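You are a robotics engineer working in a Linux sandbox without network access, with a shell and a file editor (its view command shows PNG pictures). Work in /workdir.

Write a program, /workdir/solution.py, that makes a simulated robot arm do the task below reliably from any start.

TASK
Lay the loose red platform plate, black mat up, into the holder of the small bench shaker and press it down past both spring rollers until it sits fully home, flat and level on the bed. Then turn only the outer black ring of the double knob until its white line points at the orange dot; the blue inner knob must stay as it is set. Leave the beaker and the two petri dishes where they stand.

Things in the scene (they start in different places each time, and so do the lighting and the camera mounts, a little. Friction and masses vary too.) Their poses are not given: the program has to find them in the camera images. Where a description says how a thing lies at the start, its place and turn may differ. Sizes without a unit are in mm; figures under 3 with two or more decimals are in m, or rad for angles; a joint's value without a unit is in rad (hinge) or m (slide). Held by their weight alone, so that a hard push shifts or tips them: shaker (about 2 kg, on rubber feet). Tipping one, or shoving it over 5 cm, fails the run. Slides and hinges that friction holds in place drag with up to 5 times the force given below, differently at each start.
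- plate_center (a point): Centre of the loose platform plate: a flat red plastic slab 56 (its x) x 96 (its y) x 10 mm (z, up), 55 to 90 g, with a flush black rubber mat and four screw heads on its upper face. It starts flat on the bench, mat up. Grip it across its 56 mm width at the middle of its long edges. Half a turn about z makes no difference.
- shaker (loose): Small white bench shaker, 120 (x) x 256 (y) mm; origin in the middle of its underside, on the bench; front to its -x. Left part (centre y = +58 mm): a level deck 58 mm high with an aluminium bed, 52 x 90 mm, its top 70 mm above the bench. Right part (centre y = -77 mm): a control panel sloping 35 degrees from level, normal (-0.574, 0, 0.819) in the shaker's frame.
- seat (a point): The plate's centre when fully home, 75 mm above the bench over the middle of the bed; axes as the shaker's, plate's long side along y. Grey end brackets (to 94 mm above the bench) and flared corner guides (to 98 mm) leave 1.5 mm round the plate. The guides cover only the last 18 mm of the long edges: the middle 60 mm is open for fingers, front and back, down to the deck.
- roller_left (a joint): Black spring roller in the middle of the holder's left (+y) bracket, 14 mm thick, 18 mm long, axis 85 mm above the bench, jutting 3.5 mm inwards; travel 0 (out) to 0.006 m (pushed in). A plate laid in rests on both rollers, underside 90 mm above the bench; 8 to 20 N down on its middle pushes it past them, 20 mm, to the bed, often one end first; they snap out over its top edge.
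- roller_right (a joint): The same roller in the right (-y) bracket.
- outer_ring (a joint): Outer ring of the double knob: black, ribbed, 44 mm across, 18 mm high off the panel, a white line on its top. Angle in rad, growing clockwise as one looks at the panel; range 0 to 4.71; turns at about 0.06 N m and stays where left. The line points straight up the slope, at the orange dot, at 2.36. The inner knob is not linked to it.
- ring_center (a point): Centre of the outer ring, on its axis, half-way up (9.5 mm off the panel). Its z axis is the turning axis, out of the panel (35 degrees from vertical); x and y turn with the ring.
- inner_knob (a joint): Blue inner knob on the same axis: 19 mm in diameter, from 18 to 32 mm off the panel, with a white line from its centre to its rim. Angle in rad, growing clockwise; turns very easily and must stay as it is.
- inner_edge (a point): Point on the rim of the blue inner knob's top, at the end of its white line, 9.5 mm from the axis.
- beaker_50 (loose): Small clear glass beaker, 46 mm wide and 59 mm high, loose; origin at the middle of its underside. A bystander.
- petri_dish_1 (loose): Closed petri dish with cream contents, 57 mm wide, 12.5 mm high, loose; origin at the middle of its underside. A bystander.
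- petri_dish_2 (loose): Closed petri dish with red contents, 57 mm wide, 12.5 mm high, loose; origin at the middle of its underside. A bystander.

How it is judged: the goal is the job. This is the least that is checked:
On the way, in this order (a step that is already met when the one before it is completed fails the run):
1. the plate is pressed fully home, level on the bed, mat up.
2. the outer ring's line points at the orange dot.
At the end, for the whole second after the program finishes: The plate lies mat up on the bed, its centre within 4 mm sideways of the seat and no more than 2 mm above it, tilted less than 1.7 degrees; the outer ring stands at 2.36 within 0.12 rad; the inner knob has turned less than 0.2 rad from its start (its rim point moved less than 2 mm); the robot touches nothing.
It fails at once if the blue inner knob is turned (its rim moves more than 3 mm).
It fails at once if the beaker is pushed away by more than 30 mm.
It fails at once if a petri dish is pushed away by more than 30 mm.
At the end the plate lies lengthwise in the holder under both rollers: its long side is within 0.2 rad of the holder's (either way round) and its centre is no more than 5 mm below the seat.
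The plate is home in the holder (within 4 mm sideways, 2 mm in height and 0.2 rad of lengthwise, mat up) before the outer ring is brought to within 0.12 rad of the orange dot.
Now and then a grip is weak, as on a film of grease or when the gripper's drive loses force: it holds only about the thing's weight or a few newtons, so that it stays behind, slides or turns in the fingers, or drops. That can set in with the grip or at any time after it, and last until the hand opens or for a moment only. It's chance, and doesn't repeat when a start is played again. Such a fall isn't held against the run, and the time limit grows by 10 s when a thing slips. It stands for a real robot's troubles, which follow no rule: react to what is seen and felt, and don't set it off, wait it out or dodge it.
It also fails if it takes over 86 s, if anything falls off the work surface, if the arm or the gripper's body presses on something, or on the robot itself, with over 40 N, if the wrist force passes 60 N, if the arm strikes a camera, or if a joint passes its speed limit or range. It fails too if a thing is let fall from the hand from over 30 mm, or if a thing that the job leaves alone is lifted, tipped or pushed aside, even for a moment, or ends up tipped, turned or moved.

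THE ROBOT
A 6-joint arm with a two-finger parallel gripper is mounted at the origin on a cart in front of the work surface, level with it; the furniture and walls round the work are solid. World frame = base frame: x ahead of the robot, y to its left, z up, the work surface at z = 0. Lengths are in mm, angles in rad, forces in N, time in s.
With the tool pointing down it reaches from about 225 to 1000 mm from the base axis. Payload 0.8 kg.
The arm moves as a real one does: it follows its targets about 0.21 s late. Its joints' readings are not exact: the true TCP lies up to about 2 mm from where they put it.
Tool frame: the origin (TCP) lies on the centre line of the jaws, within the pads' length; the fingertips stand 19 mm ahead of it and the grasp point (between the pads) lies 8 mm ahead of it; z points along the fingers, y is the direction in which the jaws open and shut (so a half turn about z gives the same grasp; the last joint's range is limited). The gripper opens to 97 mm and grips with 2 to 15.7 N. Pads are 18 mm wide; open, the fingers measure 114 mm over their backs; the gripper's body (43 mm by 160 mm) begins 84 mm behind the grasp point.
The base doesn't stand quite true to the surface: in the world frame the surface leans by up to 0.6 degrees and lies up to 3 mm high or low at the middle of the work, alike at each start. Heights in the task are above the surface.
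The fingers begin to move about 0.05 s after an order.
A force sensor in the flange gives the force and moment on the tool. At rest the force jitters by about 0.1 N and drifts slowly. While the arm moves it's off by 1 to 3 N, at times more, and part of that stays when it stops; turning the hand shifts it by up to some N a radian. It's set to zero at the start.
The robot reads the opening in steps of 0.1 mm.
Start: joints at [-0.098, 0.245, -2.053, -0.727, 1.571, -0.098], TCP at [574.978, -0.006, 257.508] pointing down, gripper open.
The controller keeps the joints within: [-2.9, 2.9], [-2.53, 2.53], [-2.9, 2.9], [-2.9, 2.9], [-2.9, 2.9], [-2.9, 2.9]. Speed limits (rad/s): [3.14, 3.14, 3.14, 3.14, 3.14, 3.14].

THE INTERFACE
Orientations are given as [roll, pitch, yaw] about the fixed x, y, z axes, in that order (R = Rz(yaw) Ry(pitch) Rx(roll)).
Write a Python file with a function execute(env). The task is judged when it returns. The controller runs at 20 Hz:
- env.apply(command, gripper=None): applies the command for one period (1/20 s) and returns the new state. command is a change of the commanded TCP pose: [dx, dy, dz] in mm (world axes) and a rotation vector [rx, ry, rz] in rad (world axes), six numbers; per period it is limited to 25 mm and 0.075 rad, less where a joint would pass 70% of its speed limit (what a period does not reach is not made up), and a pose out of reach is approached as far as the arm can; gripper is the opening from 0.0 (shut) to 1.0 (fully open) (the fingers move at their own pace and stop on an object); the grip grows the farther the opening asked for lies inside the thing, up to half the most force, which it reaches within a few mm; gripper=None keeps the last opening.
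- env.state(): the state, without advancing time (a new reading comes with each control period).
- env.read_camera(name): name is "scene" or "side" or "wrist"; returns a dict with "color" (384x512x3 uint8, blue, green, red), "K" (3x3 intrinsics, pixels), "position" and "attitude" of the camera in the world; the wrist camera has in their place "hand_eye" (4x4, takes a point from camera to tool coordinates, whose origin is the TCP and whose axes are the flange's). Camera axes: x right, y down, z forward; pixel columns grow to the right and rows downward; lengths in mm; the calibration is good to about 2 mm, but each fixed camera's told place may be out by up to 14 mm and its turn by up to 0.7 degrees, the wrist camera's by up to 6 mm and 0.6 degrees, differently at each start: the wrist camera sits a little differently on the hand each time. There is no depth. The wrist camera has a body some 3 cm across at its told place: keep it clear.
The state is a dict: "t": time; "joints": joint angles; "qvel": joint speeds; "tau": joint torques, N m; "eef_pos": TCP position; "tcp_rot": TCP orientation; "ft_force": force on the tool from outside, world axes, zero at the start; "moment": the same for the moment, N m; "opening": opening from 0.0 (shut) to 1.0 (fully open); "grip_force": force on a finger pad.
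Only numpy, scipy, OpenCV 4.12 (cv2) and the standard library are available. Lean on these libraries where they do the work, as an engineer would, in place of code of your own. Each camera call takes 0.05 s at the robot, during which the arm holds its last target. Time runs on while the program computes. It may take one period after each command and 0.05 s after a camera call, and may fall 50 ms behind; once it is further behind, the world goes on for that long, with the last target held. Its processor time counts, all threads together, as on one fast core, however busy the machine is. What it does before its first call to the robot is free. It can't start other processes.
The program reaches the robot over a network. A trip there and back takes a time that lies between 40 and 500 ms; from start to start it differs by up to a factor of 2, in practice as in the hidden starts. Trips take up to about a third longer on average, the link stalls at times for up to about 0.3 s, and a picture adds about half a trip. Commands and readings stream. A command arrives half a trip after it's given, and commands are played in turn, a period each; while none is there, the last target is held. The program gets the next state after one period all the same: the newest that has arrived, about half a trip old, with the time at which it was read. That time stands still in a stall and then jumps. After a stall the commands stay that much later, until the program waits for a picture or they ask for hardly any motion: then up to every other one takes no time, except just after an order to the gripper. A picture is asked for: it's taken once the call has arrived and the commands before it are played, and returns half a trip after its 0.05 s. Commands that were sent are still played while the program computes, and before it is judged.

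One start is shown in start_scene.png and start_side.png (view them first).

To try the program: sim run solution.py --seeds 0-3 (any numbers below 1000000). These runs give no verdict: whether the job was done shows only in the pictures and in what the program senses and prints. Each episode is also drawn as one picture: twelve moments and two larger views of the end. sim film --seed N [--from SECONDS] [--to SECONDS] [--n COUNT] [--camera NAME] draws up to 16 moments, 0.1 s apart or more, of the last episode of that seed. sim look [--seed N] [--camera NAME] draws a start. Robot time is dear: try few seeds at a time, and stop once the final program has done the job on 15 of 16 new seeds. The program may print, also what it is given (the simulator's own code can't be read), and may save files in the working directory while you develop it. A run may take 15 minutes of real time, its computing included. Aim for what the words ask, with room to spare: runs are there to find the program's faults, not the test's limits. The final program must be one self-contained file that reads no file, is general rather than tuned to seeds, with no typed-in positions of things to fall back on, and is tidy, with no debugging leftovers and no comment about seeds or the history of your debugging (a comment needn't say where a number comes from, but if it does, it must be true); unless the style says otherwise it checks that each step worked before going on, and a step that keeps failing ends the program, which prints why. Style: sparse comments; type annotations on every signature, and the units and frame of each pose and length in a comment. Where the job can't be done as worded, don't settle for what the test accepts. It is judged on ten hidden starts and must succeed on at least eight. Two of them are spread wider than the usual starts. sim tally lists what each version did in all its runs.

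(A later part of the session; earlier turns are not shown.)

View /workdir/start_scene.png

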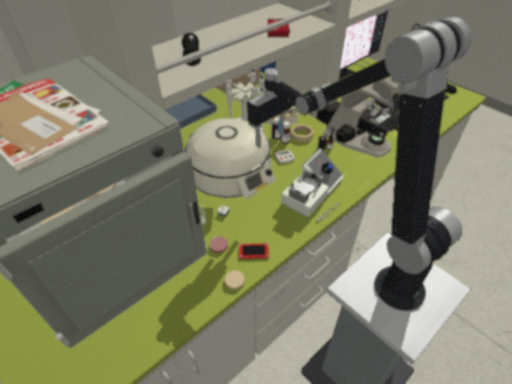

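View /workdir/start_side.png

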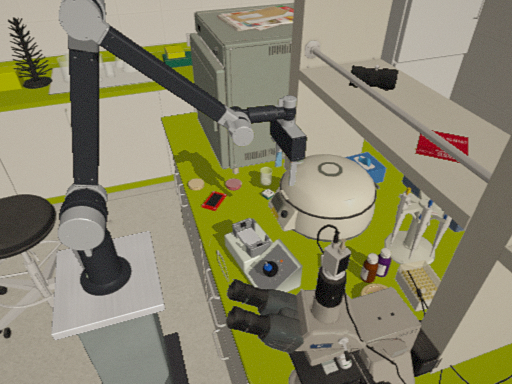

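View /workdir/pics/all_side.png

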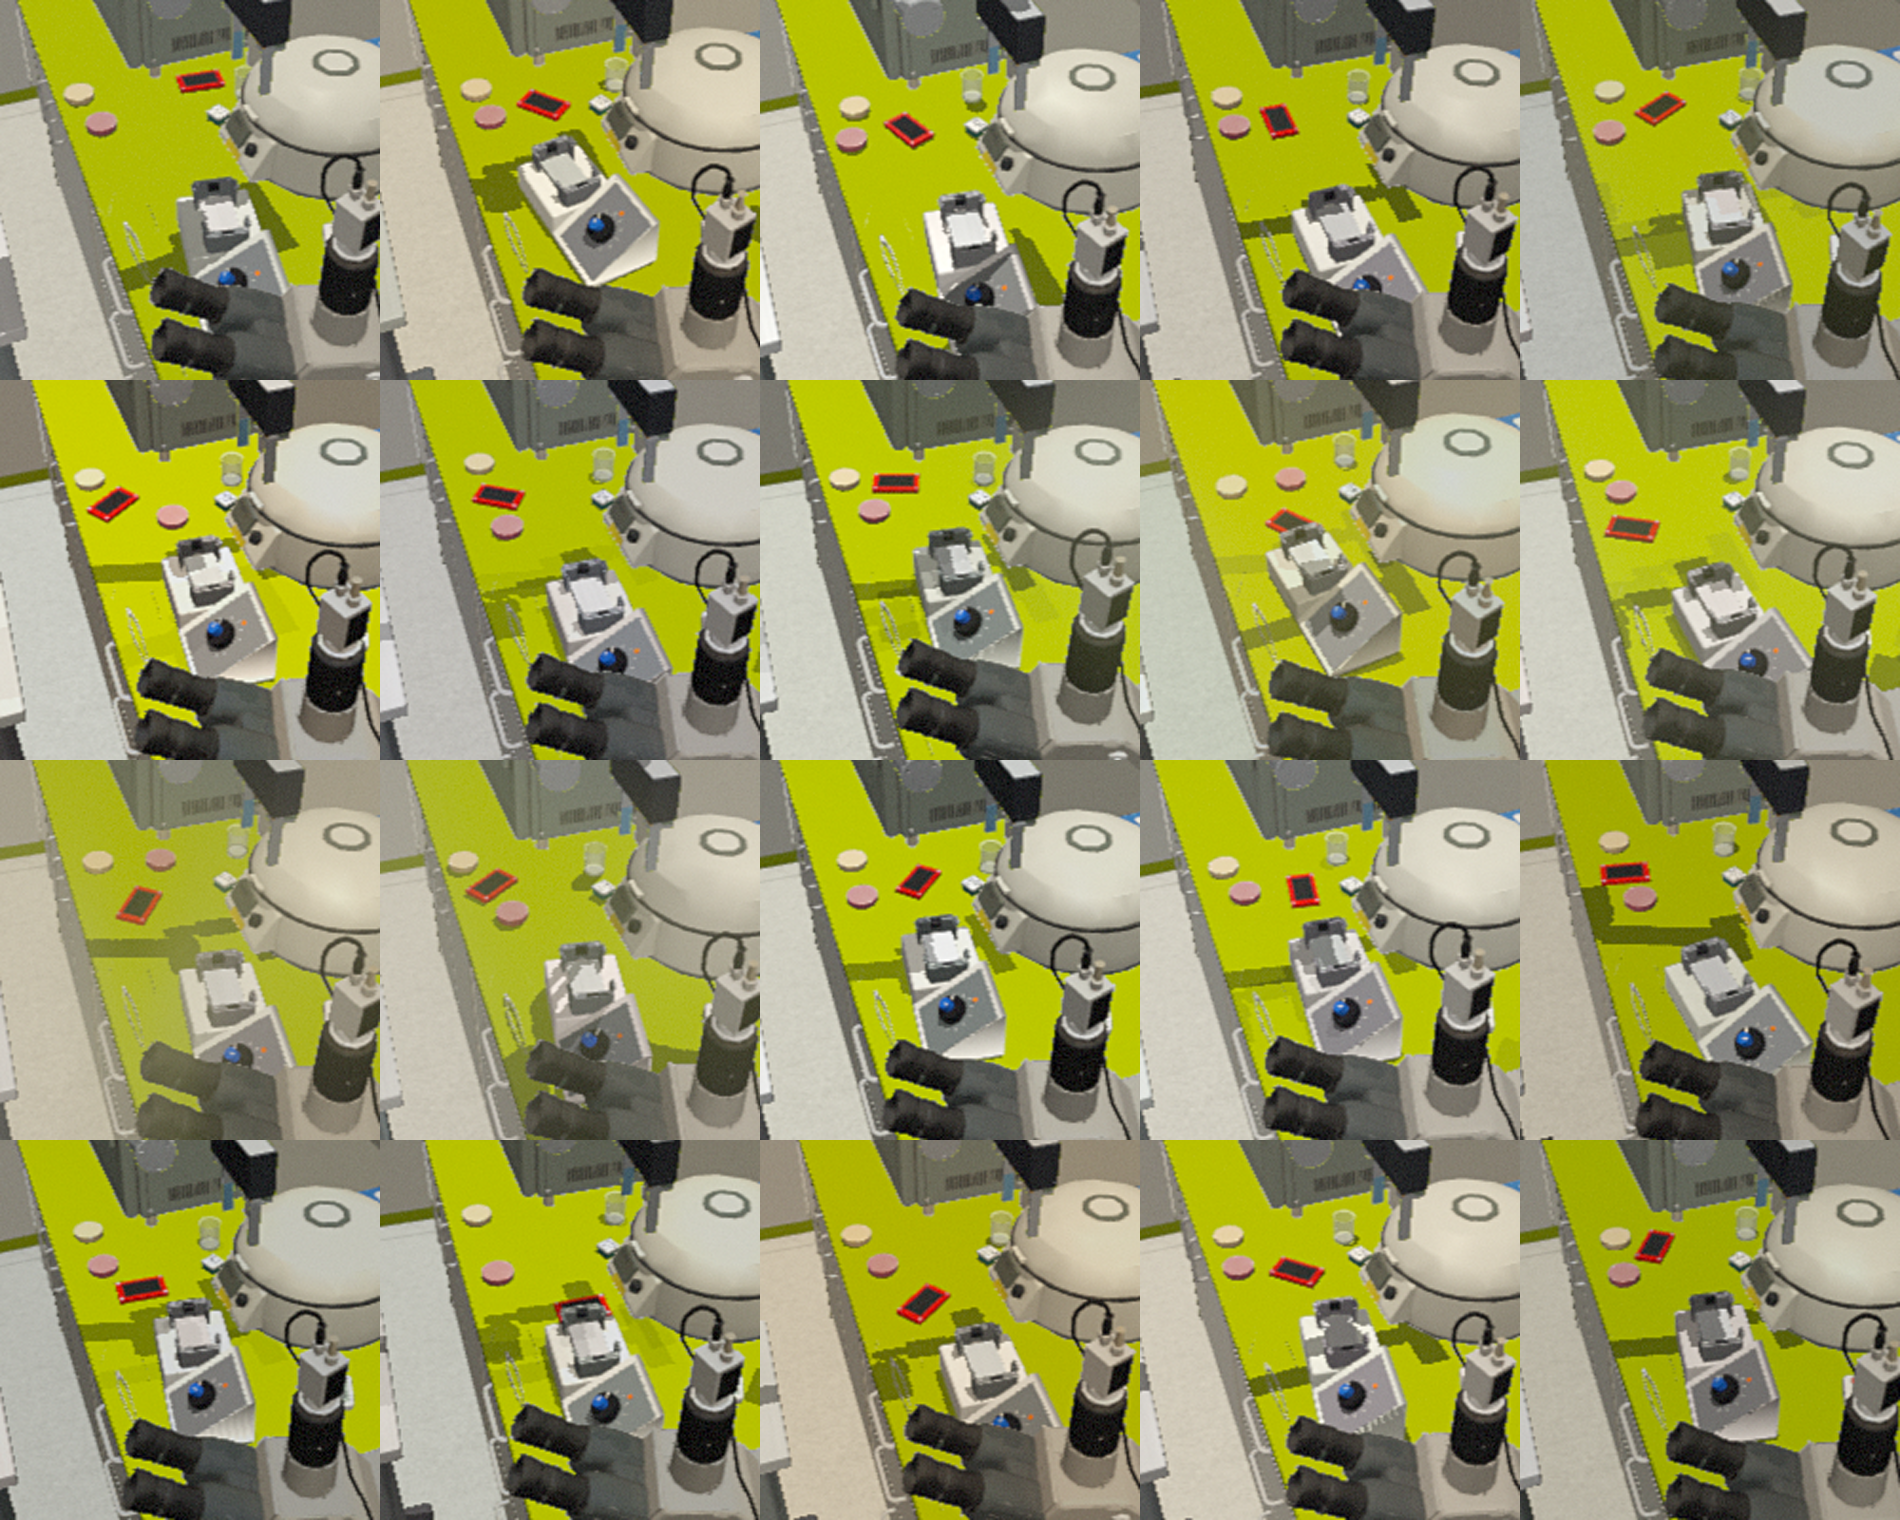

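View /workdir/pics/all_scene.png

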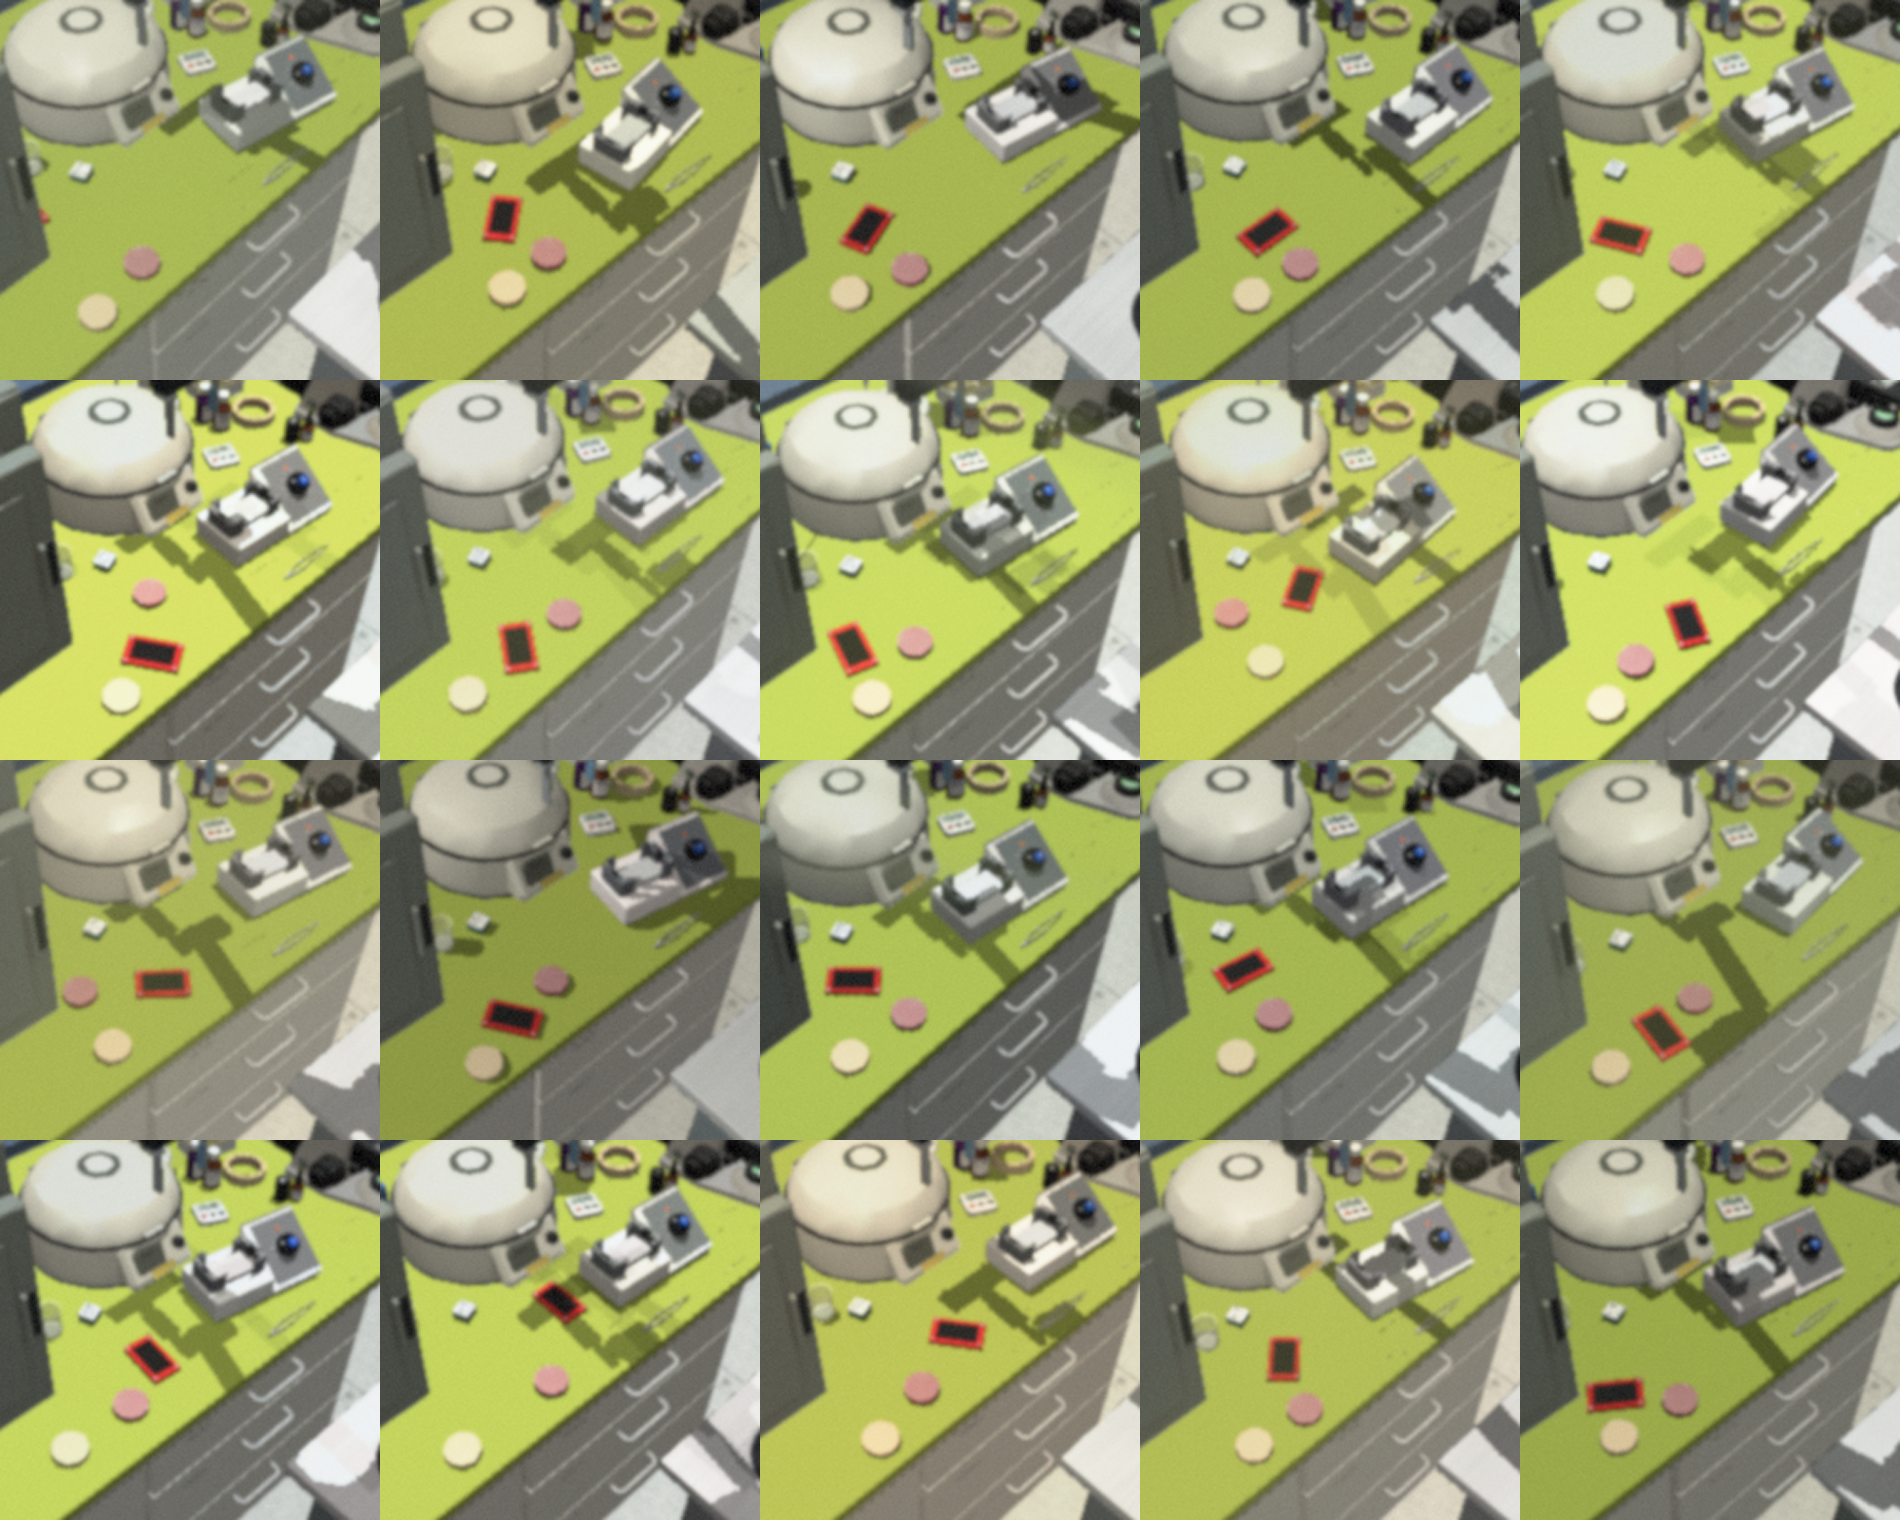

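```bash
cd /workdir; cat > dev/tri0.py <<'E'
import pickle,cv2,numpy as np,glob
from scipy.spatial.transform import Rotation as R
o=pickle.load(open(glob.glob('data/p0_0*')[0],'rb'))
ims=[]
for n,c,s in o[:2]:
    im=cv2.resize(c['color'],None,fx=3,fy=3,interpolation=cv2.INTER_CUBIC)
    Rm=R.from_euler('xyz',c['attitude']).as_matrix()
    def pr(p):
        q=c['K']@(Rm.T@(np.array(p,float)-c['position'])); return tuple(int(v) for v in (q[:2]/q[2]+.5)*3)
    for x in range(300,901,100):
        cv2.line(im,pr((x,-700,0)),pr((x,700,0)),(255,0,0),1); cv2.putText(im,f'x{x}',pr((x,200,0)),0,.5,(255,0,255),1)
    for y in range(-600,701,100):
        cv2.line(im,pr((300,y,0)),pr((900,y,0)),(0,0,255),1); cv2.putText(im,f'y{y}',pr((290,y,0)),0,.5,(0,0,255),1)
    cv2.imwrite(f'pics/g_{n}.png',im)
E
python3 dev/tri0.py
```

View /workdir/pics/g_scene.png

View /workdir/pics/g_side.png

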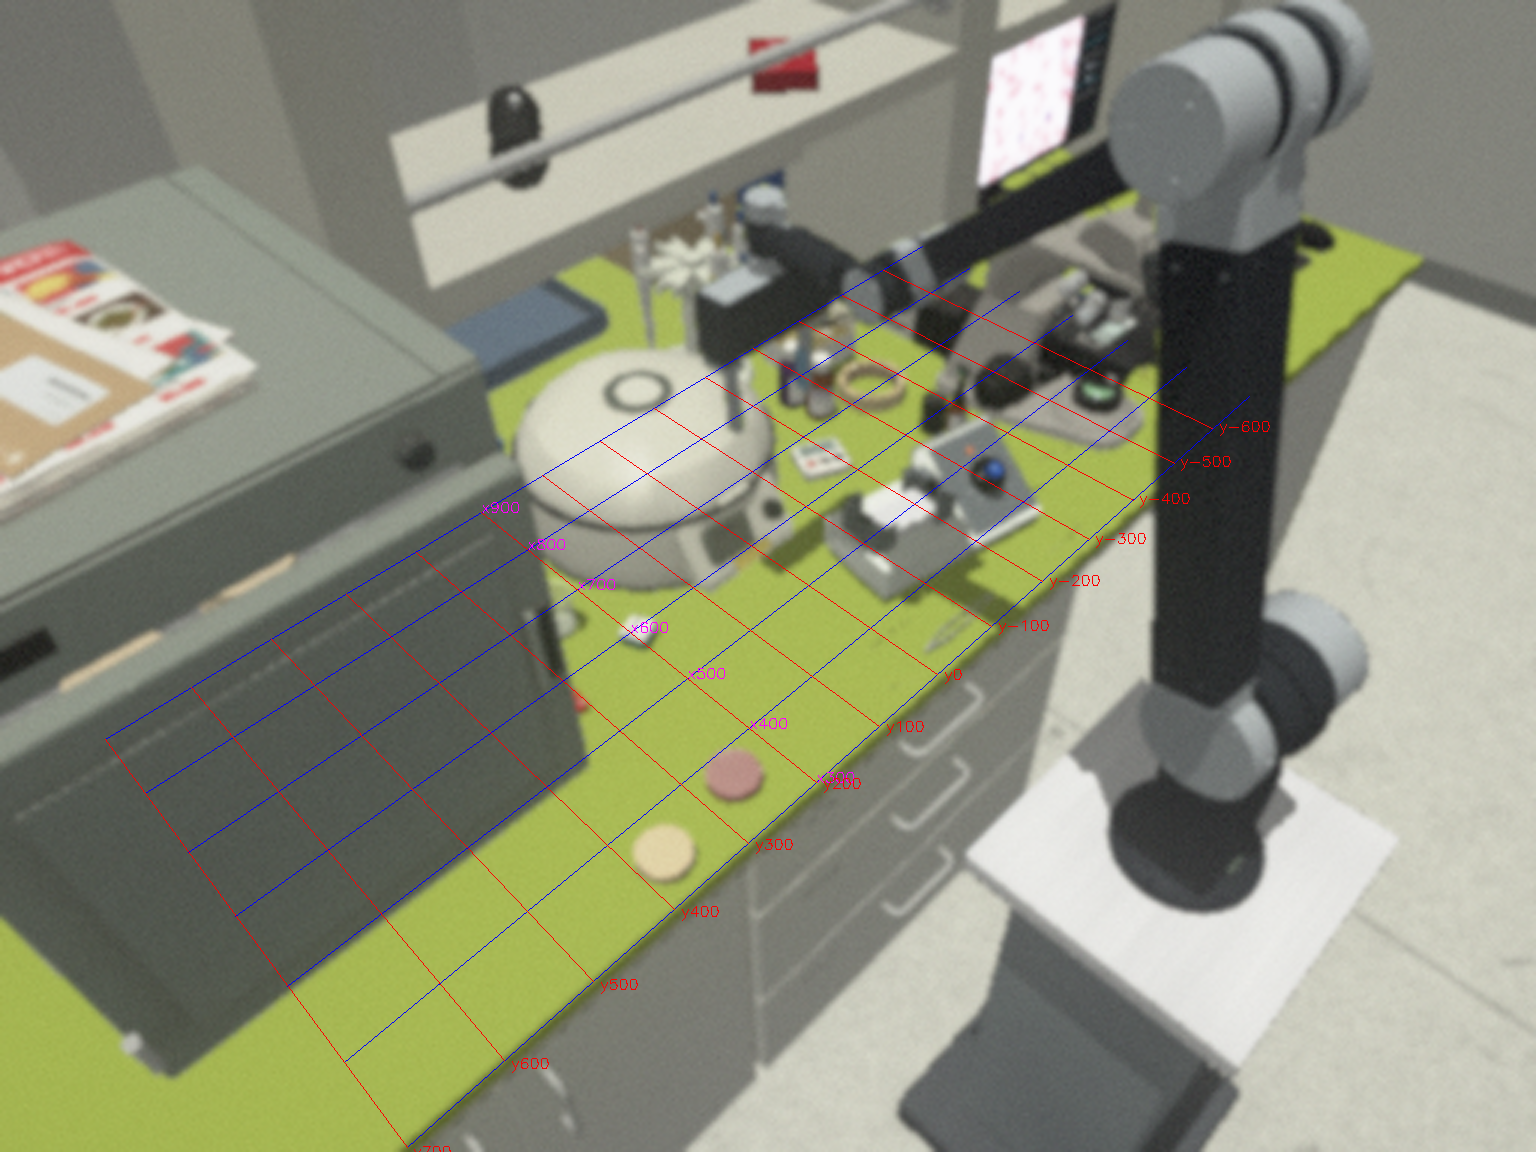

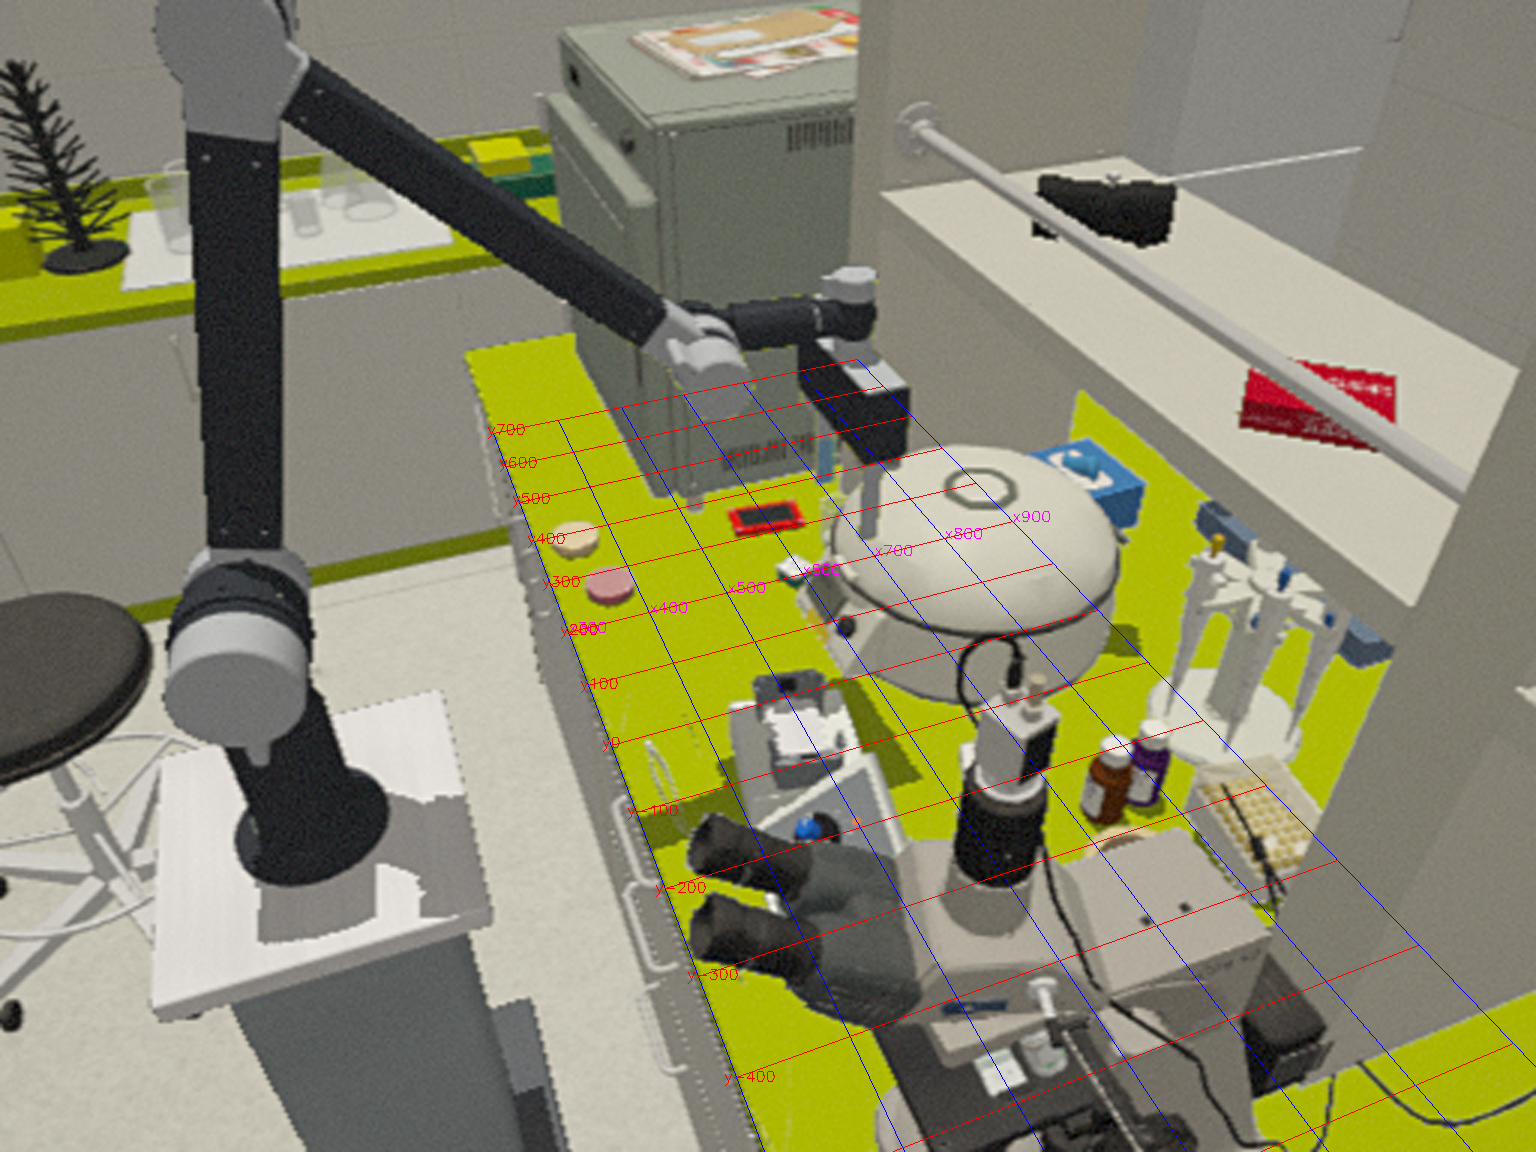

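```bash
cd /workdir; cat > dev/p1.py <<'E'
import numpy as np, cv2, pickle, time, os
from scipy.spatial.transform import Rotation as R
DOWN=R.from_euler('x',np.pi)
def execute(env):
    np.set_printoptions(precision=3,suppress=True)
    out=[];log=[]
    s=env.state(); cur=[np.array([574.978,-0.006,257.508]),DOWN]
    def snap(n):
        c=env.read_camera(n); out.append((n,c,env.state())); return c
    def go(p,r):
        p=np.array(p,float); d=p-cur[0]; w=(r*cur[1].inv()).as_rotvec()
        n=int(max(np.linalg.norm(d)/15,np.linalg.norm(w)/.06,6)*1.6)+1
        u=np.linspace(0,1,n+1); f=np.diff((1-np.cos(np.pi*u))/2)
        for k in f: log.append(env.apply(list(d*k)+list(w*k)))
        for k in range(10): log.append(env.apply([0]*6))
        cur[:]=p,r
    c=snap('scene'); snap('side'); snap('wrist')
    Rm=R.from_euler('xyz',c['attitude']).as_matrix()
    v,u=np.mgrid[:384,:512]; ray=np.stack([u,v,np.ones_like(u)],-1)@np.linalg.inv(c['K']).T@Rm.T
    P=c['position']+ray*((105-c['position'][2])/ray[...,2:])
    im=c['color'].astype(float); sc=(im[...,0]-np.maximum(im[...,1],im[...,2]))*((P[...,0]>300)&(P[...,0]<550)&(abs(P[...,1]+150)<200))
    k=P.reshape(-1,3)[np.argmax(cv2.GaussianBlur(sc,(0,0),1.5))]; print(k)
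    Z=lambda a:R.from_euler('z',a)*DOWN
    x,y=k[0]+25,k[1]
    for p,r in [((x+30,y+70,260),Z(0)),((x+10,y+70,170),Z(0)),((x,y+100,170),Z(1.57)),((x,y+135,135),Z(1.57)),((x,y+40,190),Z(.8)),((x,y+80,190),Z(-1.57)),((x,y+135,150),Z(-1.57)),
        ((x-30,y+30,200),R.from_euler('y',-.3)*Z(0)),((x-40,y+10,150),R.from_euler('y',-.3)*Z(0)),((x,y+100,200),R.from_euler('x',.3)*Z(0)),((500,200,260),Z(0))]:
        go(p,r); snap('wrist'); 
        if abs(p[2]-150)<1: snap('side'); snap('scene')
    print(env.state()['t'])
    pickle.dump((out,log),open(f'data/p1_{int(time.time()*1000)%10**8}_{int(k[0])}_{int(k[1])}.pkl','wb'))
E
sim run dev/p1.py --seeds 1,10,11; ls data/p1*
```

```text
seed 1: ran (24.19 s)
  peaks (forces smoothed over 0.04 s; joint_speed as a share of its limit): {'wrist_N': 0.94, 'joint_speed': 0.57}
  printed:
    [ 444.024 -123.454  105.   ]
    22.825
seed 10: ran (24.81 s)
  peaks (forces smoothed over 0.04 s; joint_speed as a share of its limit): {'wrist_N': 0.9, 'joint_speed': 0.58}
  printed:
    [ 429.44  -225.687  105.   ]
    23.45
seed 11: ran (23.97 s)
  peaks (forces smoothed over 0.04 s; joint_speed as a share of its limit): {'wrist_N': 0.86, 'joint_speed': 0.59}
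  printed:
    [ 401.082 -187.871  105.   ]
    22.625
seed 1 drawn, picture: /workdir/pics/film_4_1.png
seed 10 drawn, picture: /workdir/pics/film_4_10.png
seed 11 drawn, picture: /workdir/pics/film_4_11.png
3 run
data/p1_23086256_444_-123.pkl
data/p1_23086393_429_-225.pkl
data/p1_23087012_401_-187.pkl
```

```bash
cd /workdir; cat > dev/v1.py <<'E'
import pickle,cv2,numpy as np,sys
o,log=pickle.load(open(sys.argv[1],'rb'))
ims=[c['color'] for n,c,s in o if n=='wrist']
np.set_printoptions(precision=3,suppress=True)
print(o[2][1]['K'],o[2][1]['hand_eye'])
while len(ims)%4: ims.append(ims[0]*0)
cv2.imwrite(sys.argv[2],np.vstack([np.hstack(ims[i:i+4]) for i in range(0,len(ims),4)]))
E
i=0; for f in data/p1*; do python3 dev/v1.py $f pics/v$i.png; i=$((i+1)); done
```

View /workdir/pics/v0.png

View /workdir/pics/v2.png

```text
[[347.513   0.    255.634]
 [  0.    347.513 192.941]
 [  0.      0.      1.   ]] [[   0.001   -0.954   -0.3     81.293]
 [   1.       0.001   -0.      22.768]
 [   0.      -0.3      0.954 -134.38 ]
 [   0.       0.       0.       1.   ]]
[[347.513   0.    255.634]
 [  0.    347.513 192.941]
 [  0.      0.      1.   ]] [[   0.001   -0.954   -0.3     81.295]
 [   1.       0.001   -0.      22.767]
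 [   0.      -0.3      0.954 -134.383]
 [   0.       0.       0.       1.   ]]
[[347.513   0.    255.634]
 [  0.    347.513 192.941]
 [  0.      0.      1.   ]] [[   0.001   -0.954   -0.3     81.295]
 [   1.       0.001   -0.      22.778]
 [   0.      -0.3      0.954 -134.376]
 [   0.       0.       0.       1.   ]]
```

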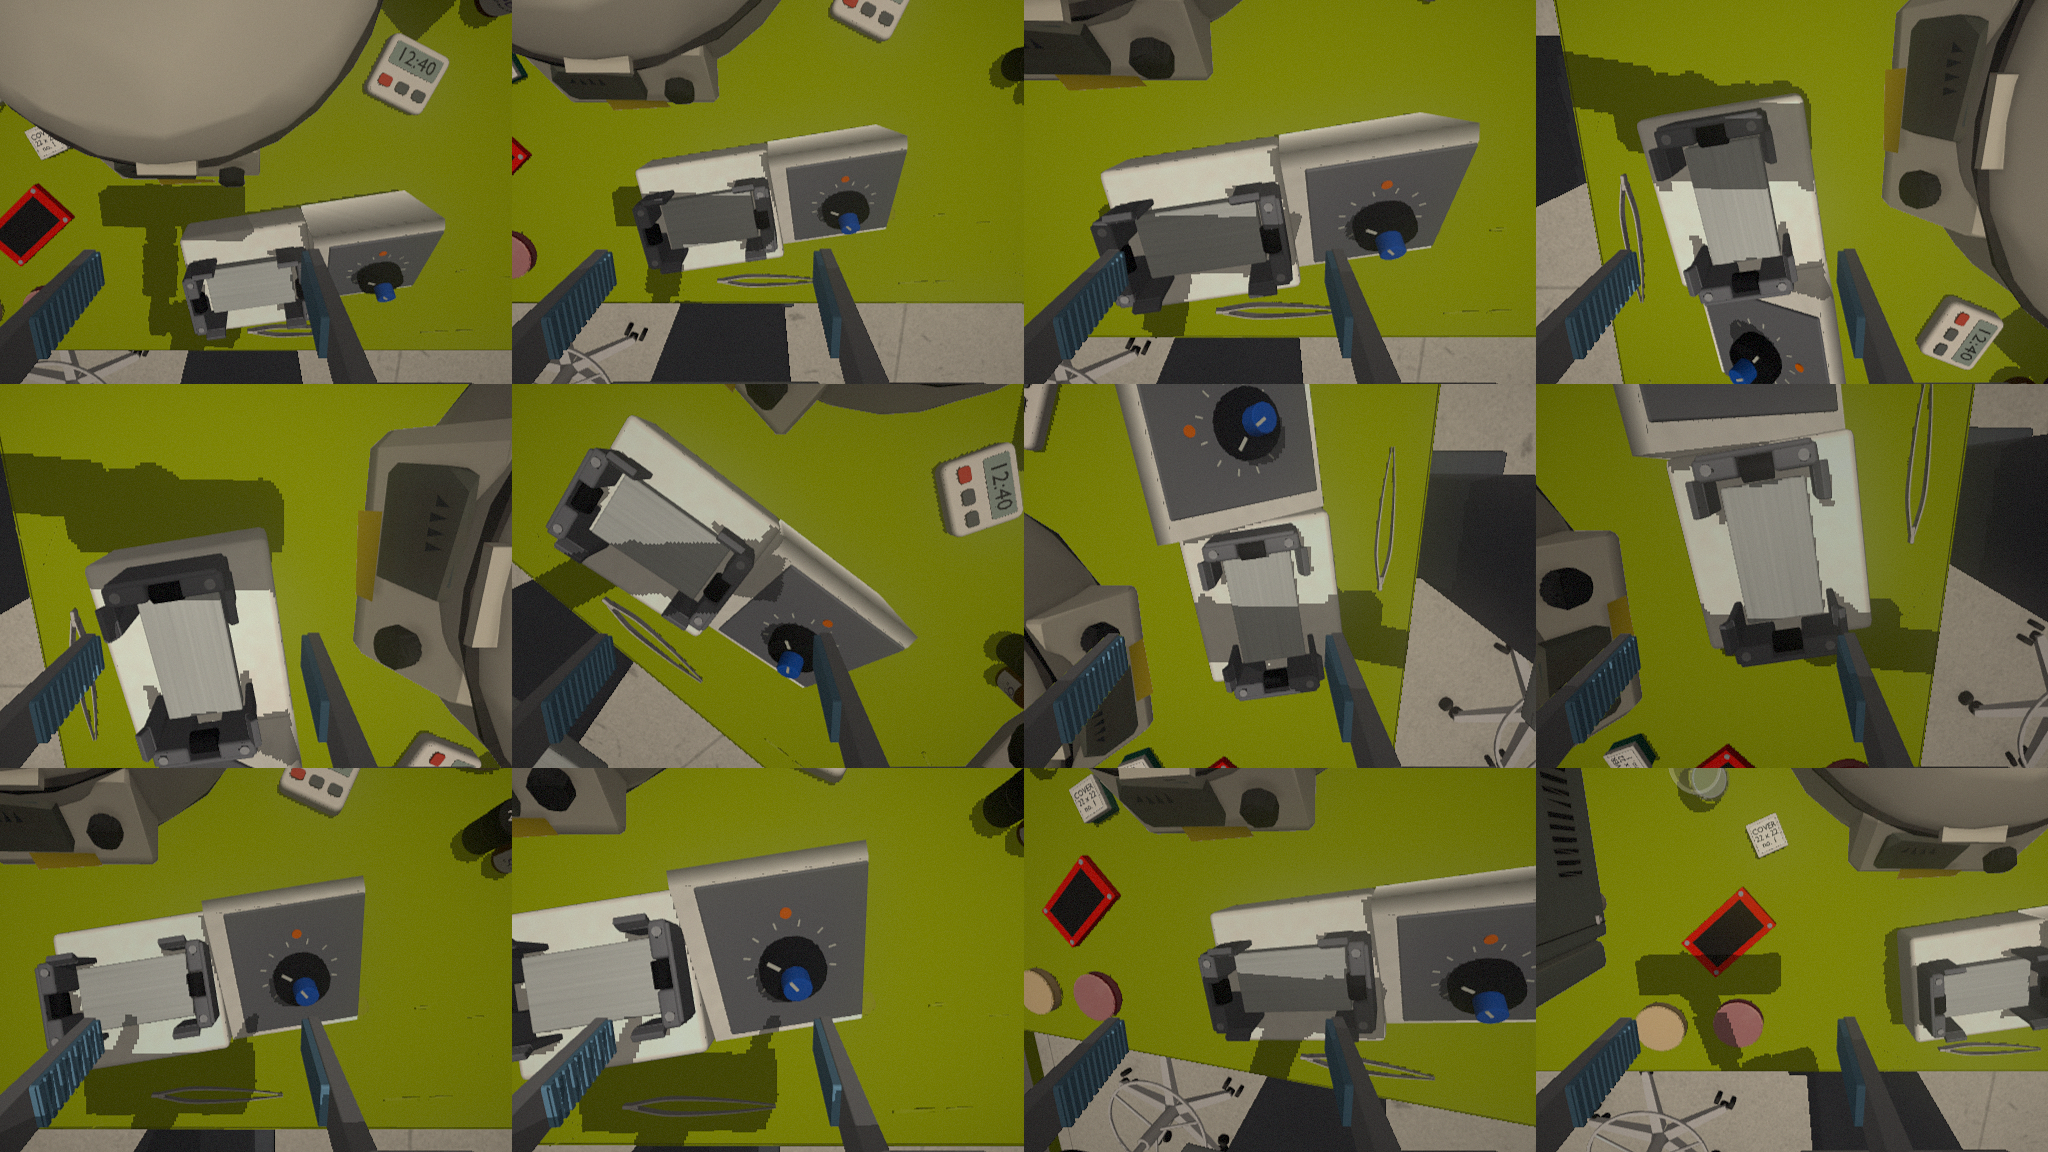

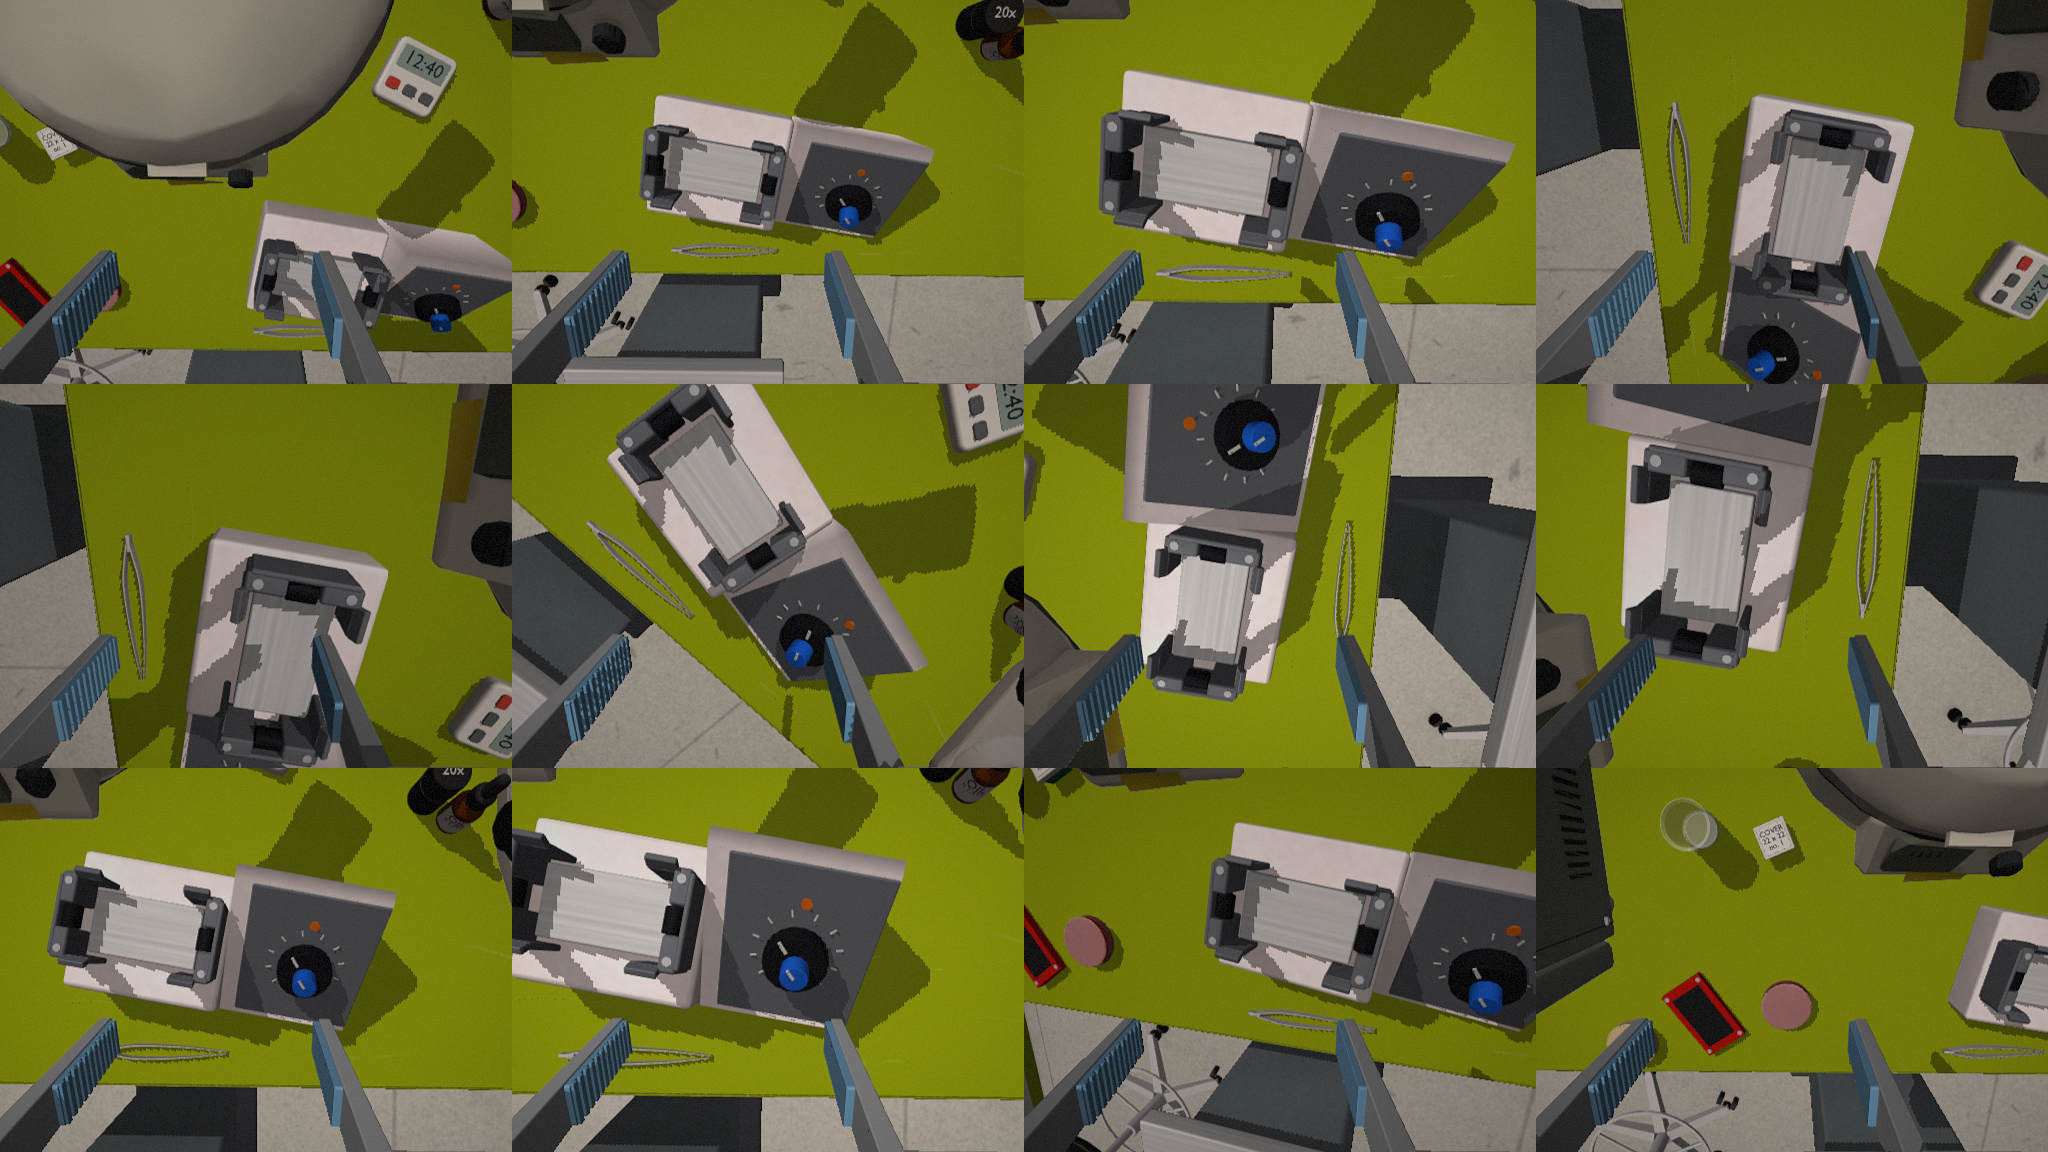

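```bash
cd /workdir; cat > dev/z.py <<'E'
import pickle,cv2,numpy as np,glob
fs=sorted(glob.glob('data/p1*'))
W=[[c['color'] for n,c,s in pickle.load(open(f,'rb'))[0] if n=='wrist'] for f in fs]
def crop(im,x,y): return cv2.resize((255*(im[y:y+200,x:x+200]/255.)**.7).astype(np.uint8),None,fx=3,fy=3,interpolation=cv2.INTER_CUBIC)
a=[crop(W[0][9],170,110),crop(W[2][7],90,50),crop(W[0][11],100,70),crop(W[1][9],170,110),crop(W[1][2],60,80),crop(W[0][4],80,170)]
cv2.imwrite('pics/v.png',np.vstack([np.hstack(a[:3]),np.hstack(a[3:])]))
E
python3 dev/z.py
cat > dev/fk.py <<'E'
import pickle,numpy as np,glob
from scipy.spatial.transform import Rotation as R
from scipy.optimize import least_squares
np.set_printoptions(precision=3,suppress=True,linewidth=150)
L=sum([pickle.load(open(f,'rb'))[1][::5] for f in sorted(glob.glob('data/p1*'))],[])
q=np.array([s['joints'] for s in L]);P=np.array([s['eef_pos'] for s in L]);O=R.from_euler('xyz',[s['tcp_rot'] for s in L])
print(q.min(0),q.max(0))
def fk(x,q):
    h,a,b,c,d,e,f=x
    r1=R.from_euler('z',q[:,0]); r2=r1*R.from_euler('y',-q[:,1]); r3=r2*R.from_euler('y',-q[:,2]); r4=r3*R.from_euler('y',-q[:,3])
    el=np.array([0,0,h])+r2.apply([0,0,a]); w=el+r3.apply([0,0,b]); 
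    return w+r1.apply([0,c,0])+r4.apply([d,0,f])+O.apply([0,0,e]),el,w
r=least_squares(lambda x:(fk(x,q)[0]-P).ravel(),[200,590,550,56,0,200,150]);print(r.x,np.abs(r.fun).max())
print((q[:,1]+q[:,2]+q[:,3])[:10], fk(r.x,q)[1][0],fk(r.x,q)[2][0])
for f in sorted(glob.glob('data/p1*'))[:1]:
  for n,c,s in pickle.load(open(f,'rb'))[0]: print(n,round(s['t'],2),s['joints'],s['eef_pos'],np.abs(s['qvel']).max().round(4),s['ft_force'])
E
python3 dev/fk.py
```

View /workdir/pics/v.png

```text
[-0.678  0.052 -2.65  -1.707  1.534 -1.96 ] [ 0.273  0.392 -2.053 -0.726  1.858  1.474]
[764.295  21.983 573.46   54.698  10.353 235.391  48.791] 113.10652854689289
[-2.534 -2.535 -2.68  -2.831 -2.864 -2.873 -2.994 -3.126 -3.149 -3.148] [ -5.323   0.526 785.617] [549.463 -54.243 651.197]
scene 0.17 [-0.098  0.246 -2.053 -0.726  1.571 -0.098] [574.517   0.045 256.733] 0.0006 [ 0.033 -0.077 -0.183]
side 0.43 [-0.098  0.246 -2.053 -0.726  1.571 -0.098] [574.521   0.046 256.74 ] 0.0005 [-0.116  0.047 -0.242]
wrist 0.67 [-0.098  0.246 -2.053 -0.726  1.571 -0.098] [574.519   0.045 256.737] 0.0008 [-0.177  0.12   0.057]
wrist 1.94 [-0.219  0.111 -2.217 -0.757  1.571 -0.219] [499.37  -53.275 259.953] 0.0038 [0.459 0.331 0.106]
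wrist 3.19 [-0.229  0.267 -2.359 -1.057  1.571 -0.229] [479.346 -53.496 171.024] 0.0122 [ 0.352  0.353 -0.033]
wrist 6.06 [-0.171  0.252 -2.389 -1.069  1.571 -1.74 ] [469.073 -23.504 169.917] 0.0032 [ 0.835  7.298 -0.105]
wrist 7.32 [-0.096  0.346 -2.415 -1.191  1.571 -1.666] [469.12   11.402 135.276] 0.0021 [1.207 6.993 0.543]
wrist 9.12 [-0.294  0.212 -2.356 -0.996  1.571 -1.095] [468.659 -83.086 189.439] 0.0042 [ 1.877  3.778 -0.123]
wrist 13.08 [-0.213  0.203 -2.367 -0.999  1.571  1.357] [469.165 -43.462 190.09 ] 0.0018 [-7.038  1.228  0.273]
wrist 14.33 [-0.097  0.304 -2.405 -1.139  1.571  1.474] [469.144  11.318 150.372] 0.0034 [-7.157  1.006  0.339]
side 14.58 [-0.096  0.304 -2.405 -1.139  1.571  1.474] [469.057  11.464 150.085] 0.0017 [-7.524  1.451  0.015]
scene 14.82 [-0.096  0.304 -2.405 -1.139  1.571  1.474] [469.037  11.528 150.019] 0.0005 [-7.229  1.17   0.322]
wrist 17.74 [-0.383  0.211 -2.568 -1.488  1.681 -0.368] [439.022 -93.36  199.823] 0.0033 [-1.081  1.106  0.355]
wrist 18.99 [-0.441  0.39  -2.613 -1.707  1.697 -0.424] [ 429.201 -113.415  150.605] 0.008 [-0.673 -0.167  0.996]
side 19.23 [-0.441  0.391 -2.613 -1.707  1.697 -0.424] [ 429.076 -113.431  150.147] 0.0017 [-0.718 -0.527  0.858]
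scene 19.48 [-0.441  0.392 -2.613 -1.707  1.697 -0.424] [ 429.037 -113.453  150.029] 0.0012 [-0.614 -0.697  0.794]
wrist 20.82 [-0.291  0.18  -2.343 -0.862  1.857 -0.302] [467.911 -24.301 198.302] 0.0148 [-0.106 -1.113 -1.24 ]
wrist 22.82 [ 0.275  0.177 -2.136 -0.743  1.57   0.275] [499.936 199.471 259.987] 0.0034 [0.434 0.319 0.36 ]
```

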